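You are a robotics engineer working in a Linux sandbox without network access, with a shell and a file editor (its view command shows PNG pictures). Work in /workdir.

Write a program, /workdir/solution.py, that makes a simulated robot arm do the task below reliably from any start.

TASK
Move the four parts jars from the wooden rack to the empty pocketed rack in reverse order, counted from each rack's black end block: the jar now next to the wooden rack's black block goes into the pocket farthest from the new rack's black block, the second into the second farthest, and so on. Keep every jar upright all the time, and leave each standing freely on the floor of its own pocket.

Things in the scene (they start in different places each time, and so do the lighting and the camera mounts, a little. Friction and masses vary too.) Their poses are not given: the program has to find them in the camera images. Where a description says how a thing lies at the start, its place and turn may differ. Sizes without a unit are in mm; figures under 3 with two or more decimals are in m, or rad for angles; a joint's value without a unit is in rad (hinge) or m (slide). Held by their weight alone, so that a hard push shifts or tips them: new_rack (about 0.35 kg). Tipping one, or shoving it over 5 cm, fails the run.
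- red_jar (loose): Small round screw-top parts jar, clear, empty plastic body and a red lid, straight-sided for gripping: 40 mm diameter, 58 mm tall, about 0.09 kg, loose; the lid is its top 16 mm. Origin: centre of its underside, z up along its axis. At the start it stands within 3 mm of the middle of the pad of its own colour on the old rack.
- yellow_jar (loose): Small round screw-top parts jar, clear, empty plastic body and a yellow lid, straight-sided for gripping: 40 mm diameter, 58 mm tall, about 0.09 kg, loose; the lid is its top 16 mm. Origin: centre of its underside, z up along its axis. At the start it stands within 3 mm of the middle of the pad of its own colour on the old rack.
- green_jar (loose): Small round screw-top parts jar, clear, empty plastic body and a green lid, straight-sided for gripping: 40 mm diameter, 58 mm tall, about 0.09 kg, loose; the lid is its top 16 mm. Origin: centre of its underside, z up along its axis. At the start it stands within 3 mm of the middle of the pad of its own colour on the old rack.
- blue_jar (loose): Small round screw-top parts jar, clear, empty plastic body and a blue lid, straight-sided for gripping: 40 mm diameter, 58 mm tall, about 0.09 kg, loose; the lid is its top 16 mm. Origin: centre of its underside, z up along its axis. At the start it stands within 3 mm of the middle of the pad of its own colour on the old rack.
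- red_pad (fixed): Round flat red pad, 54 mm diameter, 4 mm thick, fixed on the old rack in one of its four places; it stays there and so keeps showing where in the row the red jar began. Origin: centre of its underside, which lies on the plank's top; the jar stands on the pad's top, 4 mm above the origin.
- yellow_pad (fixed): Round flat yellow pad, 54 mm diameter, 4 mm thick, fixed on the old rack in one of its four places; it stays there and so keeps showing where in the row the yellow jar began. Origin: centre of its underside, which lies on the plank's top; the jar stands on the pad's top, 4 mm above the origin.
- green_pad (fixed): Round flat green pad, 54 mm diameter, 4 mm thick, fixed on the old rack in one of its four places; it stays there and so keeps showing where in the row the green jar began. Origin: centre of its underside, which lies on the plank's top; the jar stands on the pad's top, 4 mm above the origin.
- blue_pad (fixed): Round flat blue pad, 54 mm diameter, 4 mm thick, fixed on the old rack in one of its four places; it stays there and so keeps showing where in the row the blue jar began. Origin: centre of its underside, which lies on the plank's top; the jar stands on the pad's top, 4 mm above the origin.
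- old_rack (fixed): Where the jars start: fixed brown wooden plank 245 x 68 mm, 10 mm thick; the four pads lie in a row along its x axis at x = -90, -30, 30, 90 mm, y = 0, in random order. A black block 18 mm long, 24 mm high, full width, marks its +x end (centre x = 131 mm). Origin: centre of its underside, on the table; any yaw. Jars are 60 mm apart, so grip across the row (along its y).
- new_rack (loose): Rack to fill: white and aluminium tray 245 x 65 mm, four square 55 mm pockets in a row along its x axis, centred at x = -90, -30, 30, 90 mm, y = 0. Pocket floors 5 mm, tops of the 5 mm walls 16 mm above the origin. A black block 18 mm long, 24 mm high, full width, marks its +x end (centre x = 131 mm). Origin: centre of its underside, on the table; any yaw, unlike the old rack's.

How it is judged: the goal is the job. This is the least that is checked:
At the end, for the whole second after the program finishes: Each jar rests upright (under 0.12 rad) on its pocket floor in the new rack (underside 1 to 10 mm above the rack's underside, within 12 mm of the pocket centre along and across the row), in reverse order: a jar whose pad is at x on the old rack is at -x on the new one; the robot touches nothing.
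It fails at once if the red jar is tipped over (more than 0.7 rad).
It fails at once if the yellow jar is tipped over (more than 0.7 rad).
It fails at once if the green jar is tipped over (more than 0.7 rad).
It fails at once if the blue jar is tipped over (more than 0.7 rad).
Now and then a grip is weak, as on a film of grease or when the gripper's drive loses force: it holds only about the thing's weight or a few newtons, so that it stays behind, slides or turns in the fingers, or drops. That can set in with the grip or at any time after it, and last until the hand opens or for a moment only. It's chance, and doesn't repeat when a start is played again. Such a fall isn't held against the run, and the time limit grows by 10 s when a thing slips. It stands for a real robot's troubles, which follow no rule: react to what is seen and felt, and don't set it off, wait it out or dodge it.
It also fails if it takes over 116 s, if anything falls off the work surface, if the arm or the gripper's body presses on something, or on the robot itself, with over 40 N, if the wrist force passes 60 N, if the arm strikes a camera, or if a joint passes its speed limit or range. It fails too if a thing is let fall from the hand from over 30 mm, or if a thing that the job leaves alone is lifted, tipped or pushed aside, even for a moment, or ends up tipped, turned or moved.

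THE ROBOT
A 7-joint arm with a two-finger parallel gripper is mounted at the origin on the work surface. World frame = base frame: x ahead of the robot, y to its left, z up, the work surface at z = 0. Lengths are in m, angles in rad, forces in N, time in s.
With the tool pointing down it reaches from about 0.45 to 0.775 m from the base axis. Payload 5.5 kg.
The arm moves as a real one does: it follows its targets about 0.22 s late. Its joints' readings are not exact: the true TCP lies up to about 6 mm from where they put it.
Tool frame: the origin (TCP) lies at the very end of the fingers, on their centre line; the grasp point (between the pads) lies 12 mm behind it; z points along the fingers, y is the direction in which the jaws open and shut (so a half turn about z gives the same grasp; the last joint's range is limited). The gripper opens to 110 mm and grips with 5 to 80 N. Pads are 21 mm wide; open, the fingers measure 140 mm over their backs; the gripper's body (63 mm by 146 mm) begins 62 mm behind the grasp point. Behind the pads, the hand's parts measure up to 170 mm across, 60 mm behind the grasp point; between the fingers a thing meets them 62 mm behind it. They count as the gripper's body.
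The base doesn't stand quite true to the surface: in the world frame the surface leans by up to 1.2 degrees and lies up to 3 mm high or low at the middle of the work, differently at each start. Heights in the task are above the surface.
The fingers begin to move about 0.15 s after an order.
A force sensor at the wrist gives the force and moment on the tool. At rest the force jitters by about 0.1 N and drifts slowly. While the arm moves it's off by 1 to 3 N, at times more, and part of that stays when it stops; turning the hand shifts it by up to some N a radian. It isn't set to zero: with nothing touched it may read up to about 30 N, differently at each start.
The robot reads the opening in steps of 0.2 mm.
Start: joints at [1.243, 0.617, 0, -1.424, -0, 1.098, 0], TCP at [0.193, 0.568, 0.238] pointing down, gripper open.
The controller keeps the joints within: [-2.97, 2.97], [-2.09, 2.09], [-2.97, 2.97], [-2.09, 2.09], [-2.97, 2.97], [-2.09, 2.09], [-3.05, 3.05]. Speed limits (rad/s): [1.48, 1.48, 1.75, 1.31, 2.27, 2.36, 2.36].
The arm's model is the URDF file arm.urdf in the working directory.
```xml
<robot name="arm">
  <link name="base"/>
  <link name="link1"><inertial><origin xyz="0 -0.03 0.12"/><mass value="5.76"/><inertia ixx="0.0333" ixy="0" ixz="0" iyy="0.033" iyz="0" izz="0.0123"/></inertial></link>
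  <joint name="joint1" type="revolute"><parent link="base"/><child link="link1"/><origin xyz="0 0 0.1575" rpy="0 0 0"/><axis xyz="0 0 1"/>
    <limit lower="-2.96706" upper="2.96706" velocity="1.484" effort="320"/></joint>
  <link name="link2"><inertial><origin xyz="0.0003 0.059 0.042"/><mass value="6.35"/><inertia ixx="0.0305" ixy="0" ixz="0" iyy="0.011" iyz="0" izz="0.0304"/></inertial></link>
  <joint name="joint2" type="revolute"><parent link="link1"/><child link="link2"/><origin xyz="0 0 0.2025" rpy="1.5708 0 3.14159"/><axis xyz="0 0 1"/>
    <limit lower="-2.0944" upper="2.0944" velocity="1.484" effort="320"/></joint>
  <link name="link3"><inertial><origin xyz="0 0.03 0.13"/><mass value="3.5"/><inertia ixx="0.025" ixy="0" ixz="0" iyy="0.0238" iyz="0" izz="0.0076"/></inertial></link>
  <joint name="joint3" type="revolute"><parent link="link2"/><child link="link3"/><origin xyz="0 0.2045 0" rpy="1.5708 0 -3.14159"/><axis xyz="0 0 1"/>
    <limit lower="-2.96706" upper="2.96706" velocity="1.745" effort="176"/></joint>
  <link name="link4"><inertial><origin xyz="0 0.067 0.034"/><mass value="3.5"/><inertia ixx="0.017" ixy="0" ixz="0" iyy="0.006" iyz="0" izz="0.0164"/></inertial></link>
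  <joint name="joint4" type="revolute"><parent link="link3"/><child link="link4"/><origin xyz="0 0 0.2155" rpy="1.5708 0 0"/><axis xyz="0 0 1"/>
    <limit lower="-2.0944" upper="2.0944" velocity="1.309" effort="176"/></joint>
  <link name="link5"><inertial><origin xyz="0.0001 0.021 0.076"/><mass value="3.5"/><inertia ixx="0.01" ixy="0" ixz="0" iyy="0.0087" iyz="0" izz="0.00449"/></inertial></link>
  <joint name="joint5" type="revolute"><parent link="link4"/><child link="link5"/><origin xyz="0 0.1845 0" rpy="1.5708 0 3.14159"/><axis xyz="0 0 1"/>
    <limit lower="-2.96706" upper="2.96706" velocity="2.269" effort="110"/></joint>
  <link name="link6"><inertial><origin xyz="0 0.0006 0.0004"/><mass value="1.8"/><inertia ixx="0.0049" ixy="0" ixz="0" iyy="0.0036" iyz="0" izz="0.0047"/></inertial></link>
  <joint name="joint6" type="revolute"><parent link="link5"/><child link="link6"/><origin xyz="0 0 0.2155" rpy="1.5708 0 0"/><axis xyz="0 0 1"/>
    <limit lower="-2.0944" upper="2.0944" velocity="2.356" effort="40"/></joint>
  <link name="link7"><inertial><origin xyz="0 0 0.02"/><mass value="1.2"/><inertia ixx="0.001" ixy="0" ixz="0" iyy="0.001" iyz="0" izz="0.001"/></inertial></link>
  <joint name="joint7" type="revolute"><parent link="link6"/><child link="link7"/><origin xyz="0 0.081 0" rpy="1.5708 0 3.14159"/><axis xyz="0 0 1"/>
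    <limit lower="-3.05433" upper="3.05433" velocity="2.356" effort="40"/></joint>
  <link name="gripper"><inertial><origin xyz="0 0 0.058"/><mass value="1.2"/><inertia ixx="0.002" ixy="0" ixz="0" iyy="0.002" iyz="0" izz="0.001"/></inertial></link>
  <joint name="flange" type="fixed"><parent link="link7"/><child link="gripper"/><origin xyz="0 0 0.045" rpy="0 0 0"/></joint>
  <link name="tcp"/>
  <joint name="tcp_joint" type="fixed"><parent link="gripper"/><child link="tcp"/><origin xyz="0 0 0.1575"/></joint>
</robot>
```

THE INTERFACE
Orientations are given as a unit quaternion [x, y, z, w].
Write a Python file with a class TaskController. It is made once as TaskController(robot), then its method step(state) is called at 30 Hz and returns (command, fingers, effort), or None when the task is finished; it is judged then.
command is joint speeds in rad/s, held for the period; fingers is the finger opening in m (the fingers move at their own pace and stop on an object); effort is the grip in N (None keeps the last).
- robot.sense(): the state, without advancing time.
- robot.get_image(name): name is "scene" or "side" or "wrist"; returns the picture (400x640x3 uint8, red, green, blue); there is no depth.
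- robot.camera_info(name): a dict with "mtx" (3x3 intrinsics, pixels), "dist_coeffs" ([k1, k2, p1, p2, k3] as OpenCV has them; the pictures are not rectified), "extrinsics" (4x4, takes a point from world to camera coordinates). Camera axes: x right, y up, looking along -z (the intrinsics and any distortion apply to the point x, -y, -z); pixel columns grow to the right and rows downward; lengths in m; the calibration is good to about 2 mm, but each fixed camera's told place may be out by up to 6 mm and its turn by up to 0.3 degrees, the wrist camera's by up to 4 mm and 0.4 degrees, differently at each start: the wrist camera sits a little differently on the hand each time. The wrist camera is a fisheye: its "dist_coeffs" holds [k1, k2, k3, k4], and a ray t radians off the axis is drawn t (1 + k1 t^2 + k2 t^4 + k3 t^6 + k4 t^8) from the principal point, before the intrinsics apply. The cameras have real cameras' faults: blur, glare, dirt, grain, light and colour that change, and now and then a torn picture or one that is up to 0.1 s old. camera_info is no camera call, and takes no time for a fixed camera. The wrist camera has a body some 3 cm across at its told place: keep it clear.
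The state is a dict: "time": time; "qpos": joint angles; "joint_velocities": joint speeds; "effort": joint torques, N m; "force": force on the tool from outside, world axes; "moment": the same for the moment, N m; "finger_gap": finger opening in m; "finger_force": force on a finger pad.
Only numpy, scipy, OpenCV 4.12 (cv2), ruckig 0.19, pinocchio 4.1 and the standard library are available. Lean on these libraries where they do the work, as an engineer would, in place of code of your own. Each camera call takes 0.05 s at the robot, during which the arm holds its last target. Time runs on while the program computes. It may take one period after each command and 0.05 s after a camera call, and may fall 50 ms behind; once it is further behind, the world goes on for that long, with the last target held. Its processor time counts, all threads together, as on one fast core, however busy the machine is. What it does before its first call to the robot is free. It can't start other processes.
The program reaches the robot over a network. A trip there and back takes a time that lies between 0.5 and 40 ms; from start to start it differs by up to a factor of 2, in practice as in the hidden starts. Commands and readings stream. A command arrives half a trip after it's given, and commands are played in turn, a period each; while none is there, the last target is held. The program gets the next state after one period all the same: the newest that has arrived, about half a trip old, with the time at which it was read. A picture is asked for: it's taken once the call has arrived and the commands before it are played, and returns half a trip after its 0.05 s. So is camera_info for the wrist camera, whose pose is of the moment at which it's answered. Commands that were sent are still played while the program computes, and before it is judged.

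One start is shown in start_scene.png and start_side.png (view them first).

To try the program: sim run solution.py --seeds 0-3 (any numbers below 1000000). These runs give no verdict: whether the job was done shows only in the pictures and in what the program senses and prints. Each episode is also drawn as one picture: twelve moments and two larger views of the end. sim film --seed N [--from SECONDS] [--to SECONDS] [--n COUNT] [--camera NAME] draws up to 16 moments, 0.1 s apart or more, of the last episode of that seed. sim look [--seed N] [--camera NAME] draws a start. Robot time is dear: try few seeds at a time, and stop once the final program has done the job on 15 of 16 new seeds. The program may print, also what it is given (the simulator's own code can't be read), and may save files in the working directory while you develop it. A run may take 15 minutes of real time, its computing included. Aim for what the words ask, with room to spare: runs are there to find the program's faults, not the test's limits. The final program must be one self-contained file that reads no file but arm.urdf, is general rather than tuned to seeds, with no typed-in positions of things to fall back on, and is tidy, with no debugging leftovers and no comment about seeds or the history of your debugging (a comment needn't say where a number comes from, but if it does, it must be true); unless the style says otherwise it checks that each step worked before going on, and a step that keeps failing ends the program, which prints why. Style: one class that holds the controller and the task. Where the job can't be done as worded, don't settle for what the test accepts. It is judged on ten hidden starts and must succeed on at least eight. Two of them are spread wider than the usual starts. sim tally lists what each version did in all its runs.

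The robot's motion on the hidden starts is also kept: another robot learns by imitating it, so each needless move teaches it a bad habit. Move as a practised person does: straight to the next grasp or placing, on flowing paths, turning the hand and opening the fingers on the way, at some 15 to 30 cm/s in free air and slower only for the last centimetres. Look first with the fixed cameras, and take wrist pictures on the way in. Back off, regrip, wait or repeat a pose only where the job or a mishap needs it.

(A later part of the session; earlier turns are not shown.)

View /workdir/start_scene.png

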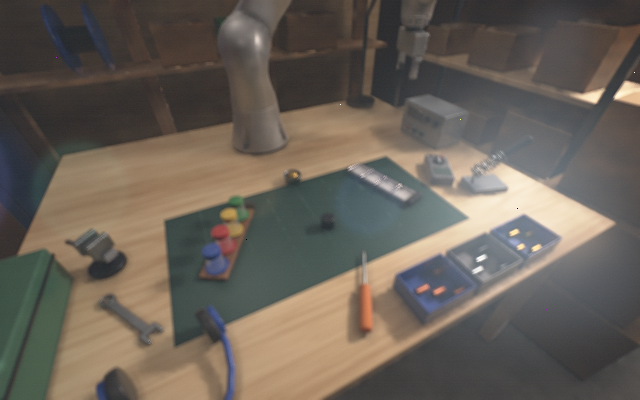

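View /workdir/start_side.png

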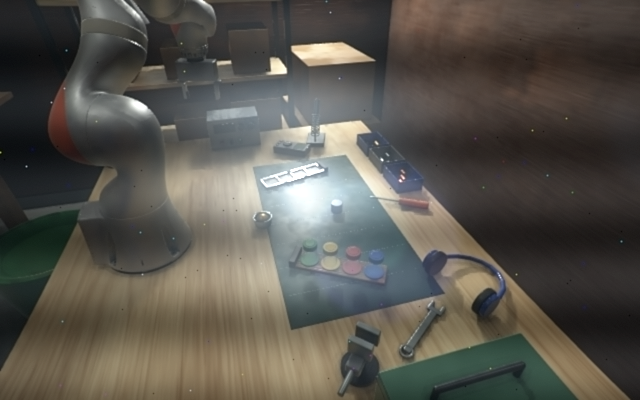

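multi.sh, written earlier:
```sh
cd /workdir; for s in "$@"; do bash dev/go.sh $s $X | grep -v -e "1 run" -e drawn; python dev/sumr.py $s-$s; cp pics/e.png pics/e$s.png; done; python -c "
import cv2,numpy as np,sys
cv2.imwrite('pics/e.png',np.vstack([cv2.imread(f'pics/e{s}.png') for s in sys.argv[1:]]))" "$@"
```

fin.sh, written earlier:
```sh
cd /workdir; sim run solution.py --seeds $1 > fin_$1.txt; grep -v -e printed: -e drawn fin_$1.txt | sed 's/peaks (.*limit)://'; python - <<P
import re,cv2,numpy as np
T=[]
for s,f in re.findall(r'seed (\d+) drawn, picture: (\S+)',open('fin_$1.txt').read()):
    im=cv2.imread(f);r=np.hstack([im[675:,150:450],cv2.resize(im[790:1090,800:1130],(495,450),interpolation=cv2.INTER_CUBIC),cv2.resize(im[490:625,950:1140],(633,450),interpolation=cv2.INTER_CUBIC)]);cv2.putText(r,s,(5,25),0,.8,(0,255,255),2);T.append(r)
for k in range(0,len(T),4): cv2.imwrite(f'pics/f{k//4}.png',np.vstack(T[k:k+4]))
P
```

```bash
cd /workdir && cat dev/multi.sh dev/show.py dev/fin.sh; ls dev; cat solution.py | sed -n 1,520p
```

```bash
cd /workdir && sed -n 520,1000p solution.py
```

```text
cd /workdir; for s in "$@"; do bash dev/go.sh $s $X | grep -v -e "1 run" -e drawn; python dev/sumr.py $s-$s; cp pics/e.png pics/e$s.png; done; python -c "
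import cv2,numpy as np,sys
cv2.imwrite('pics/e.png',np.vstack([cv2.imread(f'pics/e{s}.png') for s in sys.argv[1:]]))" "$@"
from common import *
import sys
T=[]
for s in sys.argv[1:]:
    L=pickle.load(open(f'/workdir/data/r{s}.pkl','rb'));print('seed',s);print('\n'.join(L['ev']))
    for i,v in enumerate(L['views']):
        if i<3: continue
        im=v['image'].copy()
        for f in L['fits']:
            if f['view']==i:
                for p in cv2.perspectiveTransform(f['pts'][None],v['matrix'])[0]: cv2.circle(im,tuple(np.int32(p*16).tolist()),10,(255,0,255),-1,cv2.LINE_AA,4)
        im=im[:,140:460].copy();cv2.putText(im,f'{s} v{i}',(5,20),0,.6,(255,255,0),2);T.append(im)
T+=[T[0]*0]*(-len(T)%6)
cv2.imwrite('/workdir/pics/a.png',np.vstack([np.hstack(T[i:i+6]) for i in range(0,len(T),6)])[...,::-1])
cd /workdir; sim run solution.py --seeds $1 > fin_$1.txt; grep -v -e printed: -e drawn fin_$1.txt | sed 's/peaks (.*limit)://'; python - <<P
import re,cv2,numpy as np
T=[]
for s,f in re.findall(r'seed (\d+) drawn, picture: (\S+)',open('fin_$1.txt').read()):
    im=cv2.imread(f);r=np.hstack([im[675:,150:450],cv2.resize(im[790:1090,800:1130],(495,450),interpolation=cv2.INTER_CUBIC),cv2.resize(im[490:625,950:1140],(633,450),interpolation=cv2.INTER_CUBIC)]);cv2.putText(r,s,(5,25),0,.8,(0,255,255),2);T.append(r)
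for k in range(0,len(T),4): cv2.imwrite(f'pics/f{k//4}.png',np.vstack(T[k:k+4]))
P
R.npy
blk.py
blk2.py
blk3.py
blkd.py
coarse.py
common.py
drop.py
ed.py
fin.sh
go.sh
hover.py
k.txt
kin.py
kin2.py
logged.py
multi.sh
off.py
probe.py
prof.py
ren.py
sag.py
show.py
sumr.py
t1.py
t2.py
t3.py
t4.py
t5.py
t6.py
t7.py
t8.py
tr.py
vis.py
wrap.py
"""Move four jars from the wooden rack into the pocketed rack in reverse order.

The fixed cameras find both racks roughly. Wrist pictures taken on the way in fix each jar
and pocket by fitting their known outlines to the picture's edges. The task is a generator
that yields once per control period while Ruckig steers the hand to the latest target.

The pose of a thing is [x, y, z, yaw]. The hand is placed by its grasp point, its heading
(the horizontal direction from the fingers to the wrist camera) and its pitch about the jaw
axis. The pitch stays the same from grasp to release, which keeps the jar upright.
"""
import itertools
from collections import deque
from types import SimpleNamespace

import cv2
import numpy as np
import pinocchio as pin
import ruckig

PERIOD = 1 / 30
UP = np.array([0.0, 0.0, 1.0])

# The things
HUES = {"red": 0, "yellow": 52, "green": 135, "blue": 222}  # degrees
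SLOTS = np.array([-0.09, -0.03, 0.03, 0.09])
JAR_RADIUS, JAR_HEIGHT, LID_HEIGHT = 0.020, 0.058, 0.016
LID_RIM, LID_RING = 0.0197, 0.0141  # radii of the edges seen on a lid
RACK_END, BLOCK_END, BLOCK_TOP = 0.1225, 0.140, 0.024
PLANK_HALF, PLANK_TOP, PAD_TOP, PAD_RADIUS = 0.034, 0.010, 0.014, 0.027
TRAY_HALF, WALL_TOP, POCKET_FLOOR, POCKET_HALF = 0.0325, 0.016, 0.005, 0.0275

# The robot
SHOULDER, ARM_LENGTH = np.array([0.0, 0.0, 0.36]), 0.82
WRIST_REACH = (0.428, 0.79)  # comfortable distances from shoulder to wrist centre
WRIST_TO_GRASP, GRASP_TO_TCP = 0.2715, 0.012
FINGER_PAD = (0.0105, 0.003, 0.026)  # half width, thickness, length
# Points on the fingers, the gripper's body and the wrist camera, about the grasp point in tool axes
FINGERS = np.array([[0, y, z] for y in (-0.04, 0.04) for z in (0, -0.03)])
HAND_BODY = np.array([[x, y, -0.06] for x in (-0.032, 0.032) for y in np.linspace(-0.08, 0.08, 5)]
                     + [[-0.095, -0.01, -0.12]])
MOVING_JOINTS = [0, 1, 3, 4, 5, 6]  # joint 3 rests, so the elbow stays up
PICTURE_AGE = 0.05

# The handling
GRASP_HEIGHT = 0.040  # above the jar's underside
CARRY_GRIP, LIGHT_GRIP, TOUCH_FORCE = 20.0, 8.0, 4.0
OPENING, WIDE_OPENING = 0.066, 0.11
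RETURN_HEIGHT, CARRY_HEIGHT, SURVEY_HEIGHT, SEARCH_HEIGHT = 0.115, 0.135, 0.16, 0.22  # of the grasp point
SWEEP_SPEED, LIFT_SPEED, WARY_SPEED, CREEP_SPEED = 0.26, 0.22, 0.06, 0.015
TURN_SPEED, PITCH_SPEED = 1.6, 0.6
TRIES = 5

# The seeing
CELL, MARGIN = 0.004, 36  # the table map's cell, and its border in cells
GOOD_FIT, CLEAR_FIT = 0.22, 0.42
LIKELY, CERTAIN = 0.3, 0.8  # weights of evidence for which end of a rack has the block


class TaskController:
    def __init__(self, robot):
        cv2.setNumThreads(1)
        self.robot = robot
        self.model = pin.buildModelFromUrdf("arm.urdf")
        self.data = self.model.createData()
        self.tcp = self.model.getFrameId("tcp")
        x, y = np.meshgrid(np.arange(0.16, 0.94, CELL), np.arange(-0.64, 0.64, CELL), indexing="ij")
        self.table = np.dstack([x, y, 0 * x])
        self.forces = deque(maxlen=15)
        self.opening, self.grip = OPENING, CARRY_GRIP
        self.script = self.run()

    def step(self, state):
        self.state = state
        self.forces.append(state["force"][2])
        try:
            next(self.script)
        except StopIteration:
            return None
        except RuntimeError as reason:
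            print(f"Stopped: {reason}")
            return None
        return self.joint_speeds(), self.opening, self.grip

    # ------------------------------------------------------------------ the task

    def run(self):
        self.start_motion()
        self.calibrate_wrist_camera()
        self.survey()
        for jar in self.working_order():
            yield from self.transfer(jar)
        yield from self.rise_to(self.level() + RETURN_HEIGHT)
        print("All four jars stand in their pockets.")

    def transfer(self, jar):
        """Bring one jar to its pocket, fetching it again if it slips away."""
        for _ in range(TRIES):
            if (yield from self.pick(jar)) and (yield from self.while_holding(self.place(jar))):
                if (yield from self.release(jar)):
                    return
            print(f"The {jar.name} jar is not where it should be; looking for it.")
            yield from self.find_again(jar)
            if self.lying(jar.axis):
                yield from self.stand_up(jar)
            if self.in_pocket(jar):
                return
        raise RuntimeError(f"the {jar.name} jar is not in its pocket after {TRIES} tries")

    def pick(self, jar):
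        """Go to the jar, correct the aim on the way down and grip. Tells whether it is held."""
        yield from self.reach_for(jar)
        if self.in_doubt(self.old):
            yield from self.compare_ends(self.old, self.see_jar, jar, SURVEY_HEIGHT)
            yield from self.reach_for(jar)
        self.old.settled = True
        self.aim_height(self.goal[2])
        yield from self.move_until(lambda: self.at_goal() or self.touching(2 * TOUCH_FORCE))
        if not self.at_goal():
            return False
        jar.in_hand, jar.pitch = self.planned()[1].T @ (jar.base - self.goal), self.sweep.now.target_position[3]
        jar.on_pad = False
        return (yield from self.take_hold())

    def reach_for(self, jar):
        """Bring the open hand to just above its grasp of the jar."""
        plan = self.plan(jar)
        if plan is None:
            raise RuntimeError(f"no grasp of the {jar.name} jar reaches its pocket")
        skew = plan.heading - self.old.pose[3]

        def target():
            return jar.base + jar.axis * GRASP_HEIGHT, self.old.pose[3] + skew, plan.pitch

        above, cruise = (0.012, RETURN_HEIGHT) if self.old.seen else (0.047, SURVEY_HEIGHT)
        yield from self.travel(*target(), above, cruise, OPENING)
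        yield from self.home_in(self.old, self.see_jar, jar, target)

    def take_hold(self):
        """Grip and start to lift, but set down and grip anew if the grip feels weak.

        The lift is only called off so early that a sliding jar cannot leave the fingers.
        """
        height = self.goal[2]
        for _ in range(TRIES):
            self.opening, self.grip = 0.0, CARRY_GRIP
            if (yield from self.wait_for(self.firm, 0.6)):
                self.aim_height(self.level() + CARRY_HEIGHT)
                while self.firm() and self.planned()[0][2] < height + 0.025:
                    yield
            if self.firm() or not self.holding():
                return self.holding()
            print("The grip is weak; gripping again.")
            self.grip = LIGHT_GRIP
            self.arrest_lift()
            self.aim_height(height)
            yield from itertools.repeat(None, 10)
            yield from self.move_until(self.at_goal)
            yield from self.let_go()
        raise RuntimeError("the grip stays weak")

    def place(self, jar):
        """Carry the jar over its pocket and lower it until it rests on the floor."""
        _, _, turn, pitch = self.sweep.now.current_position
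        ways = [(cost + abs(way - turn), heading) for heading, way, cost in self.placings(jar, pitch, slack=0.008)]
        if not ways:
            raise RuntimeError(f"the {jar.name} jar's pocket is out of reach")
        skew = min(ways)[1] - self.new.pose[3]

        def target():
            heading = self.new.pose[3] + skew
            return self.pocket(jar) - self.tool_rotation(heading, jar.pitch) @ jar.in_hand, heading, jar.pitch

        yield from self.travel(*target(), 0.035, CARRY_HEIGHT, 0.0)
        for _ in range(TRIES):
            yield from self.home_in(self.new, self.see_pocket, jar, target)
            if self.in_doubt(self.new):
                yield from self.compare_ends(self.new, self.see_pocket, jar, CARRY_HEIGHT)
                yield from self.travel(*target(), 0.035, CARRY_HEIGHT, 0.0)
                continue
            self.new.settled = True
            if (yield from self.touch_down(self.goal[2])):
                return
            print(f"The {jar.name} jar met something above the pocket floor; trying again.")
            yield from self.rise_to(self.goal[2] + 0.05)
        raise RuntimeError(f"the {jar.name} jar does not go into its pocket")

    def touch_down(self, height):
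        """Lower the hand until the jar bears on something. Tells whether that is at the given height.

        The grip is eased on the way, so that the fingers slide on the jar rather than press it down.
        """
        self.aim_height(height + 0.002, end_speed=-CREEP_SPEED)
        while not self.touching(TOUCH_FORCE) and self.grasp_point()[2] > height - 0.007:
            to_go = self.planned()[0][2] - height
            if to_go < 0.008:
                self.grip = LIGHT_GRIP
            if to_go < 0.003:
                self.aim_height(height - 0.01, speed=CREEP_SPEED)
            yield
        reached = self.grasp_point()[2]
        self.aim_height(reached)
        return reached < height + 0.007

    def release(self, jar):
        """Let go. Tells whether the jar stands in its pocket: by sight, or in glare by the touch felt."""
        felt = self.touching(TOUCH_FORCE)
        yield from self.let_go()
        jar.base, jar.axis = self.pocket(jar), UP
        return self.in_pocket(jar) if self.see_lid(self.wrist_view(), jar, 0.008, 0.003) else felt

    def let_go(self):
        self.opening = OPENING
        if not (yield from self.wait_for(lambda: self.state["finger_gap"] > 2 * JAR_RADIUS + 0.005, 2.0)):
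            raise RuntimeError("the fingers do not open")

    def find_again(self, jar):
        """Look down on the place where the jar left the hand, from higher up if need be."""
        _, bearing, turn, _ = self.sweep.now.current_position
        spot, pitch = self.grasp_point(), self.sweep.now.target_position[3]
        if self.planned()[0][2] < spot[2] - 0.001:
            self.arrest_lift(LIFT_SPEED)  # shut fingers must not come down on the jar
        for height, opening in ((CARRY_HEIGHT, OPENING), (SEARCH_HEIGHT, WIDE_OPENING)):
            self.opening = opening
            yield from self.travel(np.r_[spot[:2], self.level() + height], bearing + turn, pitch, 0.0, height, opening)
            yield from self.move_until(self.at_goal)
            for _ in range(3):
                before = jar.base
                if self.search(self.wrist_view(), jar, spot) and np.linalg.norm(jar.base - before) < 0.008:
                    jar.on_pad = np.linalg.norm((jar.base - self.pad(jar))[:2]) < 0.005
                    return
                yield
        raise RuntimeError(f"the {jar.name} jar is nowhere to be seen")

    def stand_up(self, jar):
        """Grip a fallen jar slantwise from its lid end, swing the hand over and stand it where it lay."""
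        for _ in range(2):
            print(f"The {jar.name} jar fell on its side; standing it up.")
            grasp, standing = self.plan_standing_up(jar)
            yield from self.travel(*grasp, 0.04, CARRY_HEIGHT, OPENING)
            yield from self.move_until(lambda: self.distance() < 0.002)
            self.aim_height(self.goal[2], speed=WARY_SPEED)
            yield from self.move_until(self.at_goal)
            if (yield from self.take_hold()):
                yield from self.rise_to(self.level() + RETURN_HEIGHT)
                if (yield from self.while_holding(self.set_on_table(*standing))):
                    yield from self.let_go()
            self.arrest_lift()
            yield from self.rise_to(self.level() + RETURN_HEIGHT)
            self.aim(*standing[:2], 0.0)
            yield from self.find_again(jar)
            if not self.lying(jar.axis):
                return
        raise RuntimeError(f"the {jar.name} jar cannot be stood up")

    def set_on_table(self, point, heading, pitch):
        """Swing the held jar upright and lower it to the table."""
        self.aim(point, heading, pitch)
        yield from self.move_until(lambda: self.planned_turn() < 0.03)
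        yield from self.touch_down(point[2])

    def compare_ends(self, rack, see, jar, height):
        """Settle where the block is by looking across the rack, which shows both ends at once."""
        print("It is not clear which end has the black block; taking a better look.")
        _, bearing, turn, pitch = self.sweep.now.current_position
        goal = np.r_[rack.pose[:2], self.level() + height]
        yield from self.travel(goal, bearing + turn - np.copysign(np.pi / 2, turn), pitch, 0.0, height, self.opening)
        yield from self.move_until(self.at_goal)
        for _ in range(3):
            see(self.wrist_view(), jar)
        rack.settled = True

    @staticmethod
    def in_doubt(rack):
        return not (rack.settled or abs(rack.block) > CERTAIN or rack.block * rack.first_guess > LIKELY)

    def home_in(self, rack, see, jar, target):
        """Take wrist pictures on the way in and re-aim, until one bears out the estimate before it.

        `see` tells how far a picture moved the estimate, or None if it shows nothing of use.
        """
        if not rack.seen:
            self.aim_height(self.lift.now.target_position[0], speed=WARY_SPEED)
        for _ in range(3 * TRIES):
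            yield from self.move_until(lambda: self.distance() < (0.003 if rack.seen else 0.018))
            change = see(self.wrist_view(), jar)
            if change is not None:
                self.aim(*target())
                if change < 0.004 and self.planned_distance() < 0.008:
                    return
            yield from itertools.repeat(None, 3)
        raise RuntimeError(f"the wrist camera gives no steady aim for the {jar.name} jar")

    def while_holding(self, action):
        """Run an action for as long as a jar is between the fingers. Tells whether it stayed there."""
        for _ in action:
            yield
            if not self.holding():
                return False
        return True

    def wait_for(self, condition, seconds):
        deadline = self.state["time"] + seconds
        while not condition() and self.state["time"] < deadline:
            yield
        return condition()

    def firm(self):
        return self.holding() and self.state["finger_force"] > 0.7 * CARRY_GRIP

    def holding(self):
        return abs(self.state["finger_gap"] - 2 * JAR_RADIUS) < 0.005

    def touching(self, force):
        return self.forces[-1] - np.median(self.forces) > force

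    @staticmethod
    def lying(axis):
        return axis[2] < 0.5

    def table_height(self, point):
        nearness = [1 / (0.01 + np.linalg.norm(rack.pose[:2] - point[:2])) for rack in (self.old, self.new)]
        return np.average([self.old.pose[2], self.new.pose[2]], weights=nearness)

    def level(self):
        """The height of the table under the higher rack."""
        return max(self.old.pose[2], self.new.pose[2])

    def pad(self, jar):
        return self.placed(self.old.pose, [jar.slot, 0, PAD_TOP])

    def pocket(self, jar, side=1):
        """The middle of the floor of the jar's pocket, or with side -1 of the mirrored pocket."""
        x = -side * jar.slot * np.sign(self.old.block) * np.sign(self.new.block)
        return self.placed(self.new.pose, [x, 0, POCKET_FLOOR])

    def in_pocket(self, jar):
        offset = self.local(np.r_[self.pocket(jar), self.new.pose[3]], jar.base)
        return np.abs(offset).max() < 0.01 and jar.axis[2] > 0.99

    # ------------------------------------------------------------------ choosing grasps

    def working_order(self):
        """Work along the row from the end that needs the least turning of the hand."""
        first, last = (self.plan(jar) for jar in (self.jars[0], self.jars[-1]))
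        forward = last is None or (first is not None and first.cost <= last.cost)
        return self.jars if forward else self.jars[::-1]

    def plan(self, jar):
        """The least costly heading for picking the jar, with a pitch that also reaches its pocket."""
        now = self.sweep.now.current_position[2]
        picks = self.headings_across(self.old) if jar.on_pad else self.free_headings(jar)
        best = None
        for pitch in sorted(np.radians(np.arange(-27, 28, 3)), key=abs):
            if best and best.cost < 12 * abs(pitch):
                break
            pairs = itertools.product(self.reachable([jar.base], picks, pitch), self.placings(jar, pitch))
            for (heading, turn_a, cost_a), (_, turn_b, cost_b) in pairs:
                cost = abs(turn_a - now) + abs(turn_b - turn_a) + cost_a + cost_b + 12 * abs(pitch)
                if best is None or cost < best.cost:
                    best = SimpleNamespace(heading=heading, pitch=pitch, cost=cost)
        return best

    def placings(self, jar, pitch, slack=0.0):
        """The ways to reach the jar's pocket with a given pitch.

        While a block's end is in doubt the mirrored pocket must be in reach too. To check the new
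        rack's block the camera should be over that rack's end, or the held jar hides it.
        """
        pockets = [self.pocket(jar)]
        if self.in_doubt(self.old) or self.in_doubt(self.new):
            pockets.append(self.pocket(jar, -1))
        blind = 0 if self.new.settled else 4 if self.in_doubt(self.new) else 0.5
        x, y, _ = pockets[0] - self.new.pose[:3]
        headings = [(heading, cost + blind * (x * np.cos(heading) + y * np.sin(heading) < 0))
                    for heading, cost in self.headings_across(self.new)]
        return self.reachable(pockets, headings, pitch, slack)

    def free_headings(self, jar):
        """Headings for a jar that has strayed, costing more the nearer the hand comes to other jars."""
        grasp = jar.base + jar.axis * GRASP_HEIGHT
        rooms = [(heading, self.room(jar, grasp, heading, 0.0))
                 for heading in self.old.pose[3] + np.radians(np.arange(-360, 181, 15))]
        return [(heading, 200 * max(0.04 - room, 0)) for heading, room in rooms if room > 0.015]

    def plan_standing_up(self, jar):
        """The hand's point, heading and pitch for gripping a lying jar and for standing it up."""
        spot = jar.base + jar.axis * GRASP_HEIGHT - UP * JAR_RADIUS
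        grasp = spot + UP * (JAR_RADIUS + 0.007)  # above the jar's middle, to keep the fingers off the table
        standing = spot + UP * (GRASP_HEIGHT + 0.004)

        def ways(point, headings, pitch):
            return [((point, heading, pitch), cost) for heading, turn, cost in self.reachable([spot], headings, pitch)
                    if abs(turn) < 2.0 and self.room(jar, point, heading, pitch) > 0.02]

        found = []
        for half_turns, slant in itertools.product(range(-2, 3), np.radians(np.arange(20, 56, 5))):
            heading, sign = np.arctan2(jar.axis[1], jar.axis[0]) + half_turns * np.pi, (-1) ** half_turns
            turned = [(heading + turn, abs(turn)) for turn in np.radians(np.arange(-90, 91, 30))]
            for (first, cost), short in itertools.product(ways(grasp, [(heading, 0)], sign * slant), (0, 0.1, 0.2)):
                for second, extra in ways(standing, turned, sign * (slant + short - np.pi / 2)):
                    found.append((cost + extra + 5 * short + abs(slant - np.pi / 4), first, second))
        if not found:
            raise RuntimeError(f"the {jar.name} jar lies where the hand cannot stand it up")
        return min(found, key=lambda way: way[0])[1:]

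    def room(self, jar, point, heading, pitch):
        """The level gap between the hand's low parts and the other jars; none if its body is near the table."""
        parts = point + np.vstack([FINGERS, HAND_BODY]) @ self.tool_rotation(heading, pitch).T
        if parts[len(FINGERS):, 2].min() < self.table_height(point) + 0.04:
            return 0.0
        gaps = [np.linalg.norm((part - other.base)[:2]) - JAR_RADIUS for other in self.jars if other is not jar
                for part in parts if part[2] < other.base[2] + JAR_HEIGHT + 0.015]
        return min(gaps, default=np.inf)

    @staticmethod
    def headings_across(rack):
        """Headings that put the jaws across the rack's row, each with the cost of its skew."""
        return [(rack.pose[3] + half_turns * np.pi + skew, 16 * abs(skew))
                for half_turns in range(-2, 2) for skew in (0, -0.25, 0.25, -0.5, 0.5)]

    def reachable(self, bases, headings, pitch, slack=0.0):
        """Those headings, with their wrist turn and cost, that reach jars standing at all the bases."""
        points = np.array([base + UP * z for base in bases for z in (GRASP_HEIGHT, 0.09, SURVEY_HEIGHT)])
        for heading, cost in headings:
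            wrists = points - WRIST_TO_GRASP * self.tool_rotation(heading, pitch)[:, 2] - SHOULDER
            reach = np.linalg.norm(wrists, axis=1)
            turns = heading - np.arctan2(wrists[:, 1], wrists[:, 0])
            spare = min(reach.min() - WRIST_REACH[0], WRIST_REACH[1] - reach.max())
            if spare < -slack or np.abs(turns).max() > 2.75 + 20 * slack:
                continue
            bend = np.arcsin(reach / ARM_LENGTH) + np.arcsin(wrists[:, 2] / reach) + pitch * np.cos(turns)
            off_straight = np.hypot(bend, pitch * np.sin(turns)).min()  # a straight wrist is singular
            if 0 < bend.min() and bend.max() < 2.0 and off_straight > 0.3 - 5 * slack:
                yield heading, turns[0], cost + 0.1 * abs(turns[0])

    # ------------------------------------------------------------------ moving

    def start_motion(self):
        """Set up two generators: the level sweep of the hand, and its height."""
        self.q = np.array(self.state["qpos"])
        point = self.grasp_point()
        across = self.tool_pose(self.q).rotation[:, 0]
        heading = np.arctan2(-across[1], -across[0])
        self.sweep = self.generator(self.stance(point, heading, 0.0), [0.6, 1.4, 4.5, 2.0], [4, 9, 30, 12])
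        self.lift = self.generator([point[2]], [0.9], [8.0])
        self.aim(point, heading, 0.0)
        self.aim_height(point[2])

    @staticmethod
    def generator(position, acceleration, jerk):
        count = len(position)
        now = ruckig.InputParameter(count)
        now.current_position = now.target_position = position
        now.max_acceleration, now.max_jerk = acceleration, jerk
        now.synchronization = ruckig.Synchronization.Phase
        return SimpleNamespace(otg=ruckig.Ruckig(count, PERIOD), now=now, next=ruckig.OutputParameter(count))

    def travel(self, goal, heading, pitch, above, cruise, opening):
        """Arch up and over to the goal. Returns as the hand starts down to a height above it."""
        self.aim_height(self.level() + cruise)
        while not self.above_jars():
            yield
        self.opening = opening
        self.aim(goal, heading, pitch)
        drop = self.lift.now.current_position[0] - self.level() - cruise
        if drop > 0.01:
            slope = drop / max(self.planned_distance(), drop)
            self.aim_height(self.level() + cruise, speed=LIFT_SPEED * slope)
        while self.planned_distance() > 0.012 or self.planned_turn() > 0.15:
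            yield
        self.aim_height(goal[2] + above)

    def above_jars(self):
        return self.lift.now.current_position[0] > self.level() + PAD_TOP + JAR_HEIGHT + GRASP_TO_TCP

    def at_goal(self):
        return np.linalg.norm(self.grasp_point() - self.goal) < 0.0025

    def move_until(self, condition):
        if not (yield from self.wait_for(condition, 8.0)):
            raise RuntimeError("the arm does not reach its target")

    def arrest_lift(self, speed=0.0):
        """Restart the height generator where the hand is, so that the hand does not run on."""
        now = self.lift.now
        now.current_position, now.current_velocity, now.current_acceleration = [self.grasp_point()[2]], [speed], [0.0]

    def rise_to(self, height):
        self.aim_height(height)
        yield from self.move_until(lambda: self.grasp_point()[2] > height - 0.006)

    def aim(self, point, heading, pitch):
        """Send the hand over a point, or as near to it as the arm reaches."""
        now = self.sweep.now
        now.target_position = self.stance(point, heading, pitch)
        radius = (now.current_position[0] + now.target_position[0]) / 2
        slant = max(abs(pitch), abs(now.current_position[3]))  # a slanted hand turns with two joints
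        now.max_velocity = [0.7 * SWEEP_SPEED, SWEEP_SPEED / radius, TURN_SPEED / (1 + 1.5 * slant), PITCH_SPEED]
        self.goal = self.hand_at(now.target_position, point[2])[0]

    def aim_height(self, height, speed=LIFT_SPEED, end_speed=0.0):
        now = self.lift.now
        now.target_position, now.max_velocity, now.target_velocity = [height], [speed], [end_speed]

    def distance(self):
        """How far the hand is from its goal, seen from above."""
        return np.linalg.norm((self.goal - self.grasp_point())[:2])

    def planned_distance(self):
        """The same for the hand's present target, which runs ahead of the hand."""
        return np.linalg.norm((self.goal - self.planned()[0])[:2])

    def planned_turn(self):
        """How much turning or pitching is still to be planned."""
        return np.abs(np.subtract(self.sweep.now.target_position, self.sweep.now.current_position)[2:]).max()

    @staticmethod
    def tool_rotation(heading, pitch):
        return pin.rpy.rpyToMatrix(0.0, np.pi + pitch, heading)
```

```text

    def stance(self, point, heading, pitch):
        """Radius and bearing of the wrist centre, turn and pitch. Paths in these stay in reach."""
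        x, y, _ = point - WRIST_TO_GRASP * self.tool_rotation(heading, pitch)[:, 2]
        bearing = np.arctan2(y, x)
        return [np.clip(np.hypot(x, y), 0.415, 0.808), bearing, heading - bearing, pitch]

    def hand_at(self, stance, height):
        """The grasp point and tool rotation for a stance."""
        radius, bearing, turn, pitch = stance
        rotation = self.tool_rotation(bearing + turn, pitch)
        xy = radius * np.array([np.cos(bearing), np.sin(bearing)]) + WRIST_TO_GRASP * rotation[:2, 2]
        return np.r_[xy, height], rotation

    def planned(self):
        return self.hand_at(self.sweep.now.current_position, self.lift.now.current_position)

    def tool_pose(self, q):
        pin.framesForwardKinematics(self.model, self.data, q)
        return self.data.oMf[self.tcp].copy()

    def grasp_point(self):
        return self.tool_pose(np.array(self.state["qpos"])).act(-GRASP_TO_TCP * UP)

    def joint_speeds(self):
        """Advance the generators by a period and give the joint speeds that follow them."""
        for axis in (self.sweep, self.lift):
            try:
                axis.otg.update(axis.now, axis.next)
                axis.next.pass_to_input(axis.now)
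            except ruckig.RuckigError:  # rounding can defeat it: coast for a period and plan afresh
                axis.now.current_position += PERIOD * np.array(axis.now.current_velocity)
        point, rotation = self.planned()
        target = pin.SE3(rotation, point + GRASP_TO_TCP * rotation[:, 2])
        q = self.q.copy()
        for _ in range(3):
            error = pin.log(self.tool_pose(q).actInv(target)).vector
            jacobian = pin.computeFrameJacobian(self.model, self.data, q, self.tcp)[:, MOVING_JOINTS]
            q[MOVING_JOINTS] += np.linalg.lstsq(jacobian, error, rcond=1e-3)[0]
        q = np.clip(q, self.model.lowerPositionLimit + 0.01, self.model.upperPositionLimit - 0.01)
        speeds = (q - self.q) / PERIOD
        speeds /= max(1.0, np.max(np.abs(speeds) / (0.85 * self.model.velocityLimit)))
        self.q += speeds * PERIOD
        return speeds

    # ------------------------------------------------------------------ the first look

    def survey(self):
        """Find both racks, their black ends and the order of the jars with the fixed cameras."""
        views = [(self.fixed_view("scene"), 1.0), (self.fixed_view("side"), 0.6)]  # each with its weight
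        pose, names = self.find_jar_row(views)
        self.old = SimpleNamespace(pose=pose, half=PLANK_HALF, outline=self.plank_outline)
        self.new = SimpleNamespace(pose=self.find_tray(views), half=TRAY_HALF, outline=self.tray_outline)
        for rack in (self.old, self.new):
            rack.block = 0.0  # evidence that the block is at the pose's +x end rather than at -x
            rack.seen = rack.settled = False  # seen by the wrist camera; block's end decided
            self.triangulate(rack, views)
            rack.first_guess = np.sign(rack.block)
        self.jars = [SimpleNamespace(name=name, slot=x, axis=UP, on_pad=True) for name, x in zip(names, SLOTS)]
        for jar in self.jars:
            jar.base = self.pad(jar)

    def find_jar_row(self, views):
        """The pose and order for which four lids and pads in a row best match the colours seen."""
        blobs = 0
        for view, trust in views:
            for z, weight in ((PAD_TOP + JAR_HEIGHT - 0.006, 1.0), (PAD_TOP, 0.7)):
                colours = cv2.blur(self.colourfulness(self.sample(view, self.table + UP * z)), (5, 5))
                blobs = blobs + trust * weight * cv2.morphologyEx(colours, cv2.MORPH_TOPHAT, np.ones((19, 19)))
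        maps = dict(zip(HUES, cv2.split(np.sqrt(blobs + 1e-3))))
        found = []
        for yaw in np.radians(np.arange(0, 180, 4)):
            slots = [{name: self.shifted(maps[name], yaw, x, 0) for name in HUES} for x in SLOTS]
            for names in itertools.permutations(HUES):
                score = sum(slot[name] for slot, name in zip(slots, names))
                cell = score.argmax()
                found.append((score.flat[cell], cell, yaw, names))
        score, cell, yaw, names = max(found)
        if score < 1.5:
            raise RuntimeError("the fixed cameras show no row of four jars")
        return np.r_[self.cells()[cell], yaw], names

    def find_tray(self, views):
        """The pose at which a tray-sized patch is whiter than what lies all round it."""
        rim = [((x, s * 0.024), (x, s * 0.042)) for x in np.linspace(-0.105, 0.105, 8) for s in (-1, 1)]
        rim += [((s * 0.108, y), (s * 0.132, y)) for y in (-0.016, 0, 0.016) for s in (-1, 1)]
        yaws = np.radians(np.arange(0, 180, 4))
        cells = self.cells()
        score = np.zeros((len(yaws), len(cells)), np.float32)
        for view, trust in views:
            white = cv2.blur(np.log(self.sample(view, self.table + UP * 0.012).min(2) + 25), (3, 3))
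            for row, yaw in zip(score, yaws):
                for inside, outside in rim:
                    contrast = self.shifted(white, yaw, *inside) - self.shifted(white, yaw, *outside)
                    row += trust * contrast.clip(-0.3, 0.3).ravel()
        score[:, np.linalg.norm(cells - self.old.pose[:3], axis=1) < 0.09] = 0
        turn, cell = np.unravel_index(score.argmax(), score.shape)
        if score[turn, cell] < 4:
            raise RuntimeError("the fixed cameras show no pocketed rack")
        return np.r_[cells[cell], yaws[turn]]

    def triangulate(self, rack, views):
        """Fit the rack in each fixed view, cross the lines of sight and weigh up its black end."""
        rows, values, yaws = [1.2 * UP], [0.0], [rack.pose[3]]
        for view, trust in views:
            eye = self.local(rack.pose, view.eye)
            if rack is self.old:
                extra = [self.arc([x, 0, PAD_TOP + JAR_HEIGHT - 0.004], JAR_RADIUS + 0.001) for x in SLOTS]
            else:
                extra = [self.box_outline(-RACK_END, RACK_END, rack.half, WALL_TOP, eye)]
            pose, _ = self.align(view, np.vstack([rack.outline(eye), *extra]), rack.pose, [0.016, 0.016, 0, 0.07])
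            for end in (-1, 1):
                block = self.box_outline(end * RACK_END, end * BLOCK_END, rack.half, BLOCK_TOP, eye)
                block = block[np.abs(block.mean(1)[:, 0]) > RACK_END + 0.003]
                _, fit = self.align(view, block, pose, [0.001, 0.001, 0, 0])
                greyness, darkness = np.median(self.block_contrast(view, rack, pose, end, 0.018), 0)
                rack.block += end * (fit + trust * (0.5 * greyness + 0.25 * darkness)) / 2
            ray = pose[:3] - view.eye
            across = np.eye(3) - np.outer(ray, ray) / (ray @ ray)
            rows.extend(across)
            values.extend(across @ pose[:3])
            yaws.append(pose[3])
        rack.pose = np.r_[np.linalg.lstsq(rows, values)[0], np.mean(yaws)]

    def cells(self):
        """The table map's cells that can be a rack's centre."""
        return self.table[MARGIN:-MARGIN, MARGIN:-MARGIN].reshape(-1, 3)

    @staticmethod
    def shifted(table_map, yaw, x, y):
        """For a rack at each of the cells, the map's value at the rack's point (x, y)."""
        offset = complex(x, y) * np.exp(1j * yaw) / CELL
        i, j = round(offset.real), round(offset.imag)
        return table_map[MARGIN + i:i - MARGIN, MARGIN + j:j - MARGIN]

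    @staticmethod
    def colourfulness(image):
        """How purely each pixel has each jar's hue, relative to the light around it."""
        r, g, b = cv2.split(cv2.blur(image, (3, 3)))
        chroma = (r - (g + b) / 2 + 0.866j * (g - b)) / (cv2.blur((r + g + b) / 3, (31, 31)) + 30)
        turned = chroma[..., None] * np.exp(-1j * np.radians(list(HUES.values()))).astype(np.complex64)
        return np.maximum(turned.real - np.abs(turned.imag), 0)

    # ------------------------------------------------------------------ wrist looks

    def calibrate_wrist_camera(self):
        """Correct the camera's told place on the hand by where it sees the finger pads."""
        info = self.robot.camera_info("wrist")
        mtx = np.array(info["mtx"], float)
        self.wrist_lens = mtx, cv2.fisheye.initUndistortRectifyMap(
            mtx, np.array(info["dist_coeffs"], float), np.eye(3), mtx, (640, 400), cv2.CV_16SC2)
        self.mount = np.linalg.inv(np.array(info["extrinsics"]) @ self.tool_pose(self.q).homogeneous)
        for _ in range(TRIES):
            view = self.make_view(self.robot.get_image("wrist"), *self.wrist_lens, self.mount)
            shift, fit = self.align(view, self.finger_outline(), np.zeros(4), [0.006, 0.006, 0.006, 0])
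            if fit > 1.5 * GOOD_FIT:
                self.mount[:3, 3] -= shift[:3]
                return
        print("The finger pads are hard to see; using the wrist camera's told place.")

    def see_jar(self, view, jar):
        """Measure a jar that is about to be picked."""
        if not jar.on_pad:
            before = jar.base
            return np.linalg.norm(jar.base - before) if self.see_lid(view, jar, 0.01, 0.003) else None
        change = self.see_rack(view, self.old)
        for other in self.jars:
            if other.on_pad:
                other.base = self.pad(other)
        self.see_lid(view, jar, 0.005, 0)  # where glare hides the lid, its pad is near enough
        return change

    def see_lid(self, view, jar, across, along):
        """Refine a jar's place by its lid. Tells whether the lid was found."""
        fit, base = self.fit_jar(view, jar.base + jar.axis * JAR_HEIGHT, jar.axis, across, along)
        if fit > GOOD_FIT:
            jar.base = base
        return fit > GOOD_FIT

    def fit_jar(self, view, top, axis, across, along):
        """The fit and base of a jar whose top lies near a point, across and along the line of sight."""
        pose, fit = self.align(view, self.jar_outline(view.eye - top, axis), np.r_[top, 0], [across, across, along, 0])
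        return fit, pose[:3] - axis * JAR_HEIGHT

    def see_pocket(self, view, jar):
        """Measure how the jar has settled, slid or turned in the fingers, and the new rack below it."""
        grasp, rotation = view.tool.act(-GRASP_TO_TCP * UP), view.tool.rotation
        pitch = np.arctan2(rotation[2, 0], -rotation[2, 2])

        def leaning(lean, top, span, handicap):
            axis = pin.exp3(lean * rotation[:, 1]) @ UP
            fit, base = self.fit_jar(view, top, axis, span, span)
            return SimpleNamespace(fit=fit - handicap, base=base, top=base + axis * JAR_HEIGHT, lean=lean)

        jar.base = grasp + rotation @ jar.in_hand
        top = grasp + UP * (JAR_HEIGHT - GRASP_HEIGHT)
        best = max(leaning(0, top, 0.004, 0), leaning(0, top - UP * 0.01, 0.02, 0.03), key=lambda way: way.fit)
        for turn in (0.1, -0.1):
            while (other := leaning(best.lean + turn, best.top, 0.004, 0.06)).fit > best.fit:
                best = other
        if best.fit > GOOD_FIT and abs((best.base - grasp) @ rotation[:, 1]) < 0.006:
            jar.base, jar.in_hand, jar.pitch = best.base, rotation.T @ (best.base - grasp), pitch - best.lean
        return self.see_rack(view, self.new)

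    def see_rack(self, view, rack):
        """Refine the rack's pose. Tells how far that moves the part of it under the hand."""
        outline = rack.outline(self.local(rack.pose, view.eye))
        outline = outline[self.visible(view, self.placed(rack.pose, outline.mean(1)))]
        span = [0.01, 0.01, 0.006, 0.04] if rack.seen else [0.026, 0.026, 0.012, 0.07]
        pose, fit = self.align(view, outline, rack.pose, span)
        if fit < GOOD_FIT:
            return None
        under = self.local(pose, view.tool.translation) * [1, 0, 0]
        if not rack.settled:
            for end in (-1, 1):
                self.see_block(view, rack, pose, end)
        elif fit < CLEAR_FIT:  # in glare only the long sides show, and they tell nothing along the row
            pose[:3] = self.placed(pose, self.local(pose, rack.pose[:3]) * [1, 0, 0])
        change = np.linalg.norm(self.placed(pose, under) - self.placed(rack.pose, under)) if rack.seen else np.inf
        rack.pose, rack.seen = pose, True
        return change

    def see_block(self, view, rack, pose, end):
        """Weigh up a block at one end. It has an outline and, unlike a shadow, is greyer than all round it."""
        corners = [[end * x, y * rack.half, BLOCK_TOP] for x, y in
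                   ((RACK_END + 0.003, -1), (BLOCK_END, -1), (BLOCK_END, 1), (RACK_END + 0.003, 1))]
        outline = self.lines(corners, 0.002)
        clear = self.visible(view, self.placed(pose, outline.mean(1)))
        if clear.mean() > 0.7:
            _, fit = self.align(view, outline[clear], pose, [0.001, 0.001, 0, 0])
            greyness, _ = self.block_contrast(view, rack, pose, end, 0.003).min(0)
            rack.block += end * np.clip(3 * fit + 4 * greyness - 0.87, -1.2, 1.2)

    def block_contrast(self, view, rack, pose, end, gap):
        """How much greyer and darker the corners of a block's place are than four patches of table by them."""
        def colour(x, y):
            xs, ys = np.meshgrid(end * np.linspace(*x, 14), np.linspace(*y, 14))
            rgb = self.sample(view, self.placed(pose, np.dstack([xs, ys, 0 * xs + BLOCK_TOP - 0.001]))).mean((0, 1)) + 1
            return rgb / rgb.mean() - 1, rgb.mean()

        beyond = gap + np.array([0, 0.007])
        contrasts = []
        for side in (-1, 1):
            x, y = BLOCK_END - np.array([0.009, 0.001]), side * (rack.half - np.array([0.011, 0.001]))
            tint, light = colour(x, y)
            for table_tint, table_light in (colour(x, side * (rack.half + beyond)), colour(BLOCK_END + beyond, y)):
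                greyness = (table_tint - tint) @ table_tint / (table_tint @ table_tint + 0.005)
                greyness *= light / (light + 8)  # near black a tint means little
                contrasts.append([greyness, np.log((table_light + 10) / (light + 10))])
        return np.clip(contrasts, -0.3, 0.7)

    def search(self, view, jar, spot):
        """Find a jar near a spot, standing, leaning on a rack or lying. Tells whether it was found."""
        colour = self.colourfulness(view.image)[..., list(HUES).index(jar.name)]
        blobs = cv2.GaussianBlur(colour, (0, 0), 10)
        peaks = np.argwhere((blobs == cv2.dilate(blobs, np.ones((41, 41)))) & (blobs > 0))
        rays = [np.linalg.solve(view.matrix[:, :3], [column, row, 1])
                for row, column in sorted(peaks, key=lambda peak: -blobs[tuple(peak)])]
        rays.insert(0, np.r_[spot[:2], self.level() + JAR_HEIGHT] - view.eye)
        near = [ray for ray in rays if np.linalg.norm((self.along(view, ray, JAR_RADIUS) - spot)[:2]) < 0.18]
        best = GOOD_FIT
        for ray in near[:4]:
            for fit, base, axis in self.jar_guesses(view, ray):
                if fit > best and self.is_lid(view, colour, jar, base + axis * JAR_HEIGHT, axis):
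                    best, jar.base, jar.axis = fit, base, axis
                    if fit > CLEAR_FIT and axis is UP:
                        return True
        return best > GOOD_FIT

    def jar_guesses(self, view, ray):
        """The fit, base and axis for each way in which a jar could rest with its lid on a line of sight."""
        top = self.along(view, ray, JAR_HEIGHT)
        if any((np.abs(self.local(rack.pose, top)[:2]) < [BLOCK_END + 0.04, rack.half + 0.04]).all()
               for rack in (self.old, self.new)):
            top = self.along(view, ray, JAR_HEIGHT + 0.008)
            yield *self.fit_jar(view, top, UP, 0.025, 0.008), UP
            for lean, way in itertools.product((0.25, 0.5), np.radians(np.arange(0, 360, 45))):
                axis = pin.rpy.rpyToMatrix(0.0, lean, way) @ UP
                fit, base = self.fit_jar(view, top, axis, 0.02, 0.008)
                yield fit - 0.06, base, axis
        else:
            yield *self.fit_jar(view, top, UP, 0.025, 0), UP
        for way in np.radians(np.arange(0, 360, 15)):
            axis = np.array([np.cos(way), np.sin(way), 0])
            top = self.along(view, ray, JAR_RADIUS) + axis * LID_HEIGHT / 2
            pose, fit = self.align(view, self.jar_outline(view.eye - top, axis), np.r_[top, 0], [0.012, 0.012, 0, 0.13])
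            axis = self.placed(pose, axis) - pose[:3]
            yield fit - 0.06, pose[:3] - axis * JAR_HEIGHT, axis

    def along(self, view, ray, height):
        """The point of a line of sight that is at a height above the table."""
        return view.eye + ray * (self.table_height(view.eye) + height - view.eye[2]) / ray[2]

    def is_lid(self, view, colour, jar, top, axis):
        """Whether a lid in this pose has the jar's colour all over and is not just the jar's pad."""
        if self.lying(axis):
            across = np.outer(np.linspace(-0.012, 0.012, 16), np.cross(UP, axis)) + UP * 0.017
            points = [top - axis * LID_HEIGHT * share + across for share in (0.3, 0.7)]
        else:
            points = [self.arc(top, share * LID_RIM)[:, 0] for share in (0.4, 0.8)]
        values = cv2.remap(colour, np.float32(self.project(view, np.array(points))), None, cv2.INTER_LINEAR)
        behind = self.along(view, np.mean(points, (0, 1)) - view.eye, PAD_TOP)
        off_pad = np.linalg.norm(behind - self.pad(jar)) > (PAD_RADIUS if self.lying(axis) else 0.008)
        return off_pad and np.percentile(values, 15) > max(0.4 * np.percentile(values, 85), 1.5 * np.median(colour))

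    def visible(self, view, points):
        """Which points are in the wrist picture, above the gripper's body and behind no lid."""
        pixels = self.project(view, points)
        clear = (pixels > 4).all(1) & (pixels < [636, 360]).all(1)
        rays = points - view.eye
        rays /= np.linalg.norm(rays, axis=1, keepdims=True)
        for jar in self.jars:
            lid = jar.base + UP * (JAR_HEIGHT - LID_HEIGHT / 2) - view.eye
            clear &= np.linalg.norm(np.cross(rays, lid), axis=1) > JAR_RADIUS + 0.002
        return clear

    # ------------------------------------------------------------------ pictures and fitting

    def fixed_view(self, name):
        info = self.robot.camera_info(name)
        mtx = np.array(info["mtx"], float)
        maps = cv2.initUndistortRectifyMap(mtx, np.array(info["dist_coeffs"]), None, mtx, (640, 400), cv2.CV_16SC2)
        image = np.mean([self.robot.get_image(name) for _ in range(2)], 0, dtype=np.float32)
        return self.make_view(image, mtx, maps, np.linalg.inv(info["extrinsics"]))

    def wrist_view(self):
        image = self.robot.get_image("wrist")
        state = self.robot.sense()
        tool = self.tool_pose(np.array(state["qpos"]) - PICTURE_AGE * np.array(state["joint_velocities"]))
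        view = self.make_view(image, *self.wrist_lens, tool.homogeneous @ self.mount)
        view.tool = tool
        return view

    @staticmethod
    def make_view(image, mtx, maps, camera_pose):
        """Rectify a picture and find its edges, as doubled-angle vectors of length 0 to 1."""
        image = cv2.remap(image, *maps, cv2.INTER_LINEAR, borderMode=cv2.BORDER_REPLICATE).astype(np.float32)
        smooth = cv2.GaussianBlur(cv2.sqrt(image + 8), (7, 7), 1.0)
        gx, gy = cv2.Sobel(smooth, -1, 1, 0), cv2.Sobel(smooth, -1, 0, 1)
        xx, yy, xy = (cv2.transform(p, np.ones((1, 3))) for p in (gx * gx, gy * gy, gx * gy))
        energy = xx + yy
        level = energy + 0.5 * cv2.blur(energy, (9, 9)) + 3 * np.median(energy[::8, ::8])
        gain = 0.5 / (level + 0.3) + 0.5 / (level + 15)  # a faint edge counts half as much as a bold one
        edges = cv2.merge([(xx - yy) * gain, 2 * xy * gain])
        return SimpleNamespace(image=image, eye=camera_pose[:3, 3].copy(), focal=mtx[0, 0],
                               matrix=mtx @ np.diag([1, -1, -1]) @ np.linalg.inv(camera_pose)[:3],
                               broad=cv2.GaussianBlur(edges, (11, 11), 2.0), fine=cv2.GaussianBlur(edges, (5, 5), 0.9))

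    @staticmethod
    def project(view, points):
        flat = np.ascontiguousarray(points).reshape(1, -1, 3)
        return cv2.perspectiveTransform(flat, view.matrix).reshape(*points.shape[:-1], 2)

    def sample(self, view, points):
        """The picture's colours at a two-dimensional array of world points."""
        pixels = np.float32(self.project(view, points))
        return cv2.remap(view.image, pixels, None, cv2.INTER_LINEAR, borderMode=cv2.BORDER_REPLICATE)

    def align(self, view, outline, pose, span):
        """Search ever finer grids, within the span of a pose, for where the outline lies on edges.

        Height is varied along the line of sight. Returns the pose and its fit, at most 1.
        """
        span = np.array(span, float)
        ray = self.placed(pose, outline.mean((0, 1))) - view.eye
        distance, size = np.linalg.norm(ray), np.linalg.norm(outline.std((0, 1)))
        step = np.minimum(span, 3 * distance / view.focal * np.array([1, 1, distance / size, 1 / size]))
        scale = np.where(span > 0, span, 1)
        counts = np.round(span / np.where(span > 0, step, 1)).astype(int)
        strayed = np.zeros(4)
        for edges, stride in ((view.broad, 1 + len(outline) // 90), (view.fine, 1), (view.fine, 1), (view.fine, 1)):
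            grid = np.stack(np.meshgrid(*[np.arange(-n, n + 1) for n in counts]), -1).reshape(-1, 4) * step
            moves = grid + np.outer(grid[:, 2], [ray[0] / ray[2], ray[1] / ray[2], 0, 0])
            segments = self.placed(pose, outline[::stride])
            centre = segments.mean((0, 1))
            fits = self.edge_fits(view, edges, segments, centre, moves)
            best = np.argmax(fits - 0.015 * (((strayed + grid) / scale) ** 2).sum(1))
            strayed += grid[best]
            pose = np.r_[self.placed(np.r_[centre, 0] + moves[best], pose[:3] - centre), pose[3] + moves[best, 3]]
            step, counts = step / 2.7, 2 * (span > 0)
        return pose, float(fits[best])

    def edge_fits(self, view, edges, segments, centre, moves):
        """The mean agreement of the segments with the edges after each small shift and turn."""
        along = np.diff(self.project(view, segments), axis=1)[:, 0]
        angle = 2 * np.arctan2(along[:, 1], along[:, 0])
        wanted = -np.c_[np.cos(angle), np.sin(angle)].ravel()
        points = segments.mean(1)
        pixels = self.project(view, points)
        flow = [(self.project(view, points + 1e-3 * way) - pixels).ravel() * 1e3
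                for way in (*np.eye(3), np.cross(UP, points - centre))]
        moved = np.float32(moves) @ np.float32(flow) + np.float32(pixels.ravel())
        found = cv2.remap(edges, moved.reshape(len(moves), -1, 2), None, cv2.INTER_LINEAR)
        return found.reshape(len(moves), -1) @ np.float32(wanted) / len(points)

    # ------------------------------------------------------------------ outlines, as short segments

    def plank_outline(self, _eye):
        pads = [self.arc([x, 0, PAD_TOP], PAD_RADIUS) for x in SLOTS]
        return np.vstack([self.rectangle(0, RACK_END, PLANK_HALF, PLANK_TOP, 0.006), *pads])

    def tray_outline(self, eye):
        """The wall tops, with the two ends counted twice, and the foot of each pocket's far wall."""
        parts = [self.rectangle(0, RACK_END, TRAY_HALF, WALL_TOP, 0.004)]
        parts += [self.lines([[x, -TRAY_HALF, WALL_TOP], [x, TRAY_HALF, WALL_TOP]], 0.004)
                  for x in (-RACK_END, RACK_END)]
        for x in SLOTS:
            far = x + POCKET_HALF * np.sign(x - eye[0])
            parts.append(self.lines([[far, -POCKET_HALF, POCKET_FLOOR], [far, POCKET_HALF, POCKET_FLOOR]], 0.008))
            parts.append(self.rectangle(x, POCKET_HALF, POCKET_HALF, WALL_TOP, 0.008))
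        return np.vstack(parts)

    def jar_outline(self, eye, axis):
        """A standing jar's lid edges, or a lying jar's sides and rims, about the centre of its top."""
        side = np.cross(axis, eye)
        side /= np.linalg.norm(side)
        if self.lying(axis):
            parts = [self.arc(-UP * depth, LID_RIM, 1.3, 16) for depth in (0, LID_HEIGHT, JAR_HEIGHT)]
            parts += [self.lines([[0, y, 0], [0, y, -JAR_HEIGHT]], 0.003) for y in (-LID_RIM, LID_RIM)]
        else:
            parts = [self.arc(0, LID_RIM, count=40), self.arc(0, LID_RING, count=14),
                     self.arc(-UP * LID_HEIGHT, LID_RIM, 1.3, 20)]
        return np.vstack(parts) @ [np.cross(side, axis), side, axis]

    def finger_outline(self):
        """The finger pads' edges that face the wrist camera, in the tool frame."""
        x, thickness, length = FINGER_PAD
        face = self.state["finger_gap"] / 2
        back = face + thickness
        one = np.vstack([
            self.lines([[-x, face + 0.012, 0], [-x, face, 0], [x, face, 0], [x, face, -length],
                        [-x, face, -length], [-x, face, 0]], 0.002),
            self.lines([[-x, back, 0], [-x, back, -length], [x, back, -length], [x, face, -length]], 0.002)])
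        return np.vstack([one, one * [1, -1, 1]])

    def box_outline(self, x0, x1, half, top, eye):
        """The silhouette of a box that stands on the table."""
        bounds = np.array([[min(x0, x1), -half, 0], [max(x0, x1), half, top]])
        facing = np.array([eye < bounds[0], eye > bounds[1]])
        parts = []
        for (i, j), a, b in itertools.product(itertools.combinations(range(3), 2), (0, 1), (0, 1)):
            if facing[a, i] != facing[b, j]:
                ends = bounds.copy()
                ends[:, i], ends[:, j] = bounds[a, i], bounds[b, j]
                parts.append(self.lines(ends, 0.003))
        return np.vstack(parts)

    def rectangle(self, x, half_x, half_y, z, spacing):
        signs = ((1, 1), (1, -1), (-1, -1), (-1, 1), (1, 1))
        return self.lines([[x + a * half_x, b * half_y, z] for a, b in signs], spacing)

    @staticmethod
    def lines(corners, spacing):
        runs = [np.linspace(a, b, 1 + int(np.linalg.norm(np.subtract(b, a)) / spacing), endpoint=False)
                for a, b in itertools.pairwise(corners)]
        points = np.vstack([*runs, corners[-1]])
        return np.stack([points[:-1], points[1:]], 1)

    @staticmethod
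    def arc(centre, radius, half=np.pi, count=32):
        angles = np.linspace(-half, half, count + 1)
        points = centre + radius * np.c_[np.cos(angles), np.sin(angles), 0 * angles]
        return np.stack([points[:-1], points[1:]], 1)

    @staticmethod
    def placed(pose, points):
        """From a thing's frame to the world."""
        return np.asarray(points) @ pin.utils.rotate("z", pose[3]).T + pose[:3]

    @staticmethod
    def local(pose, points):
        """From the world to a thing's frame."""
        return (points - pose[:3]) @ pin.utils.rotate("z", pose[3])
```

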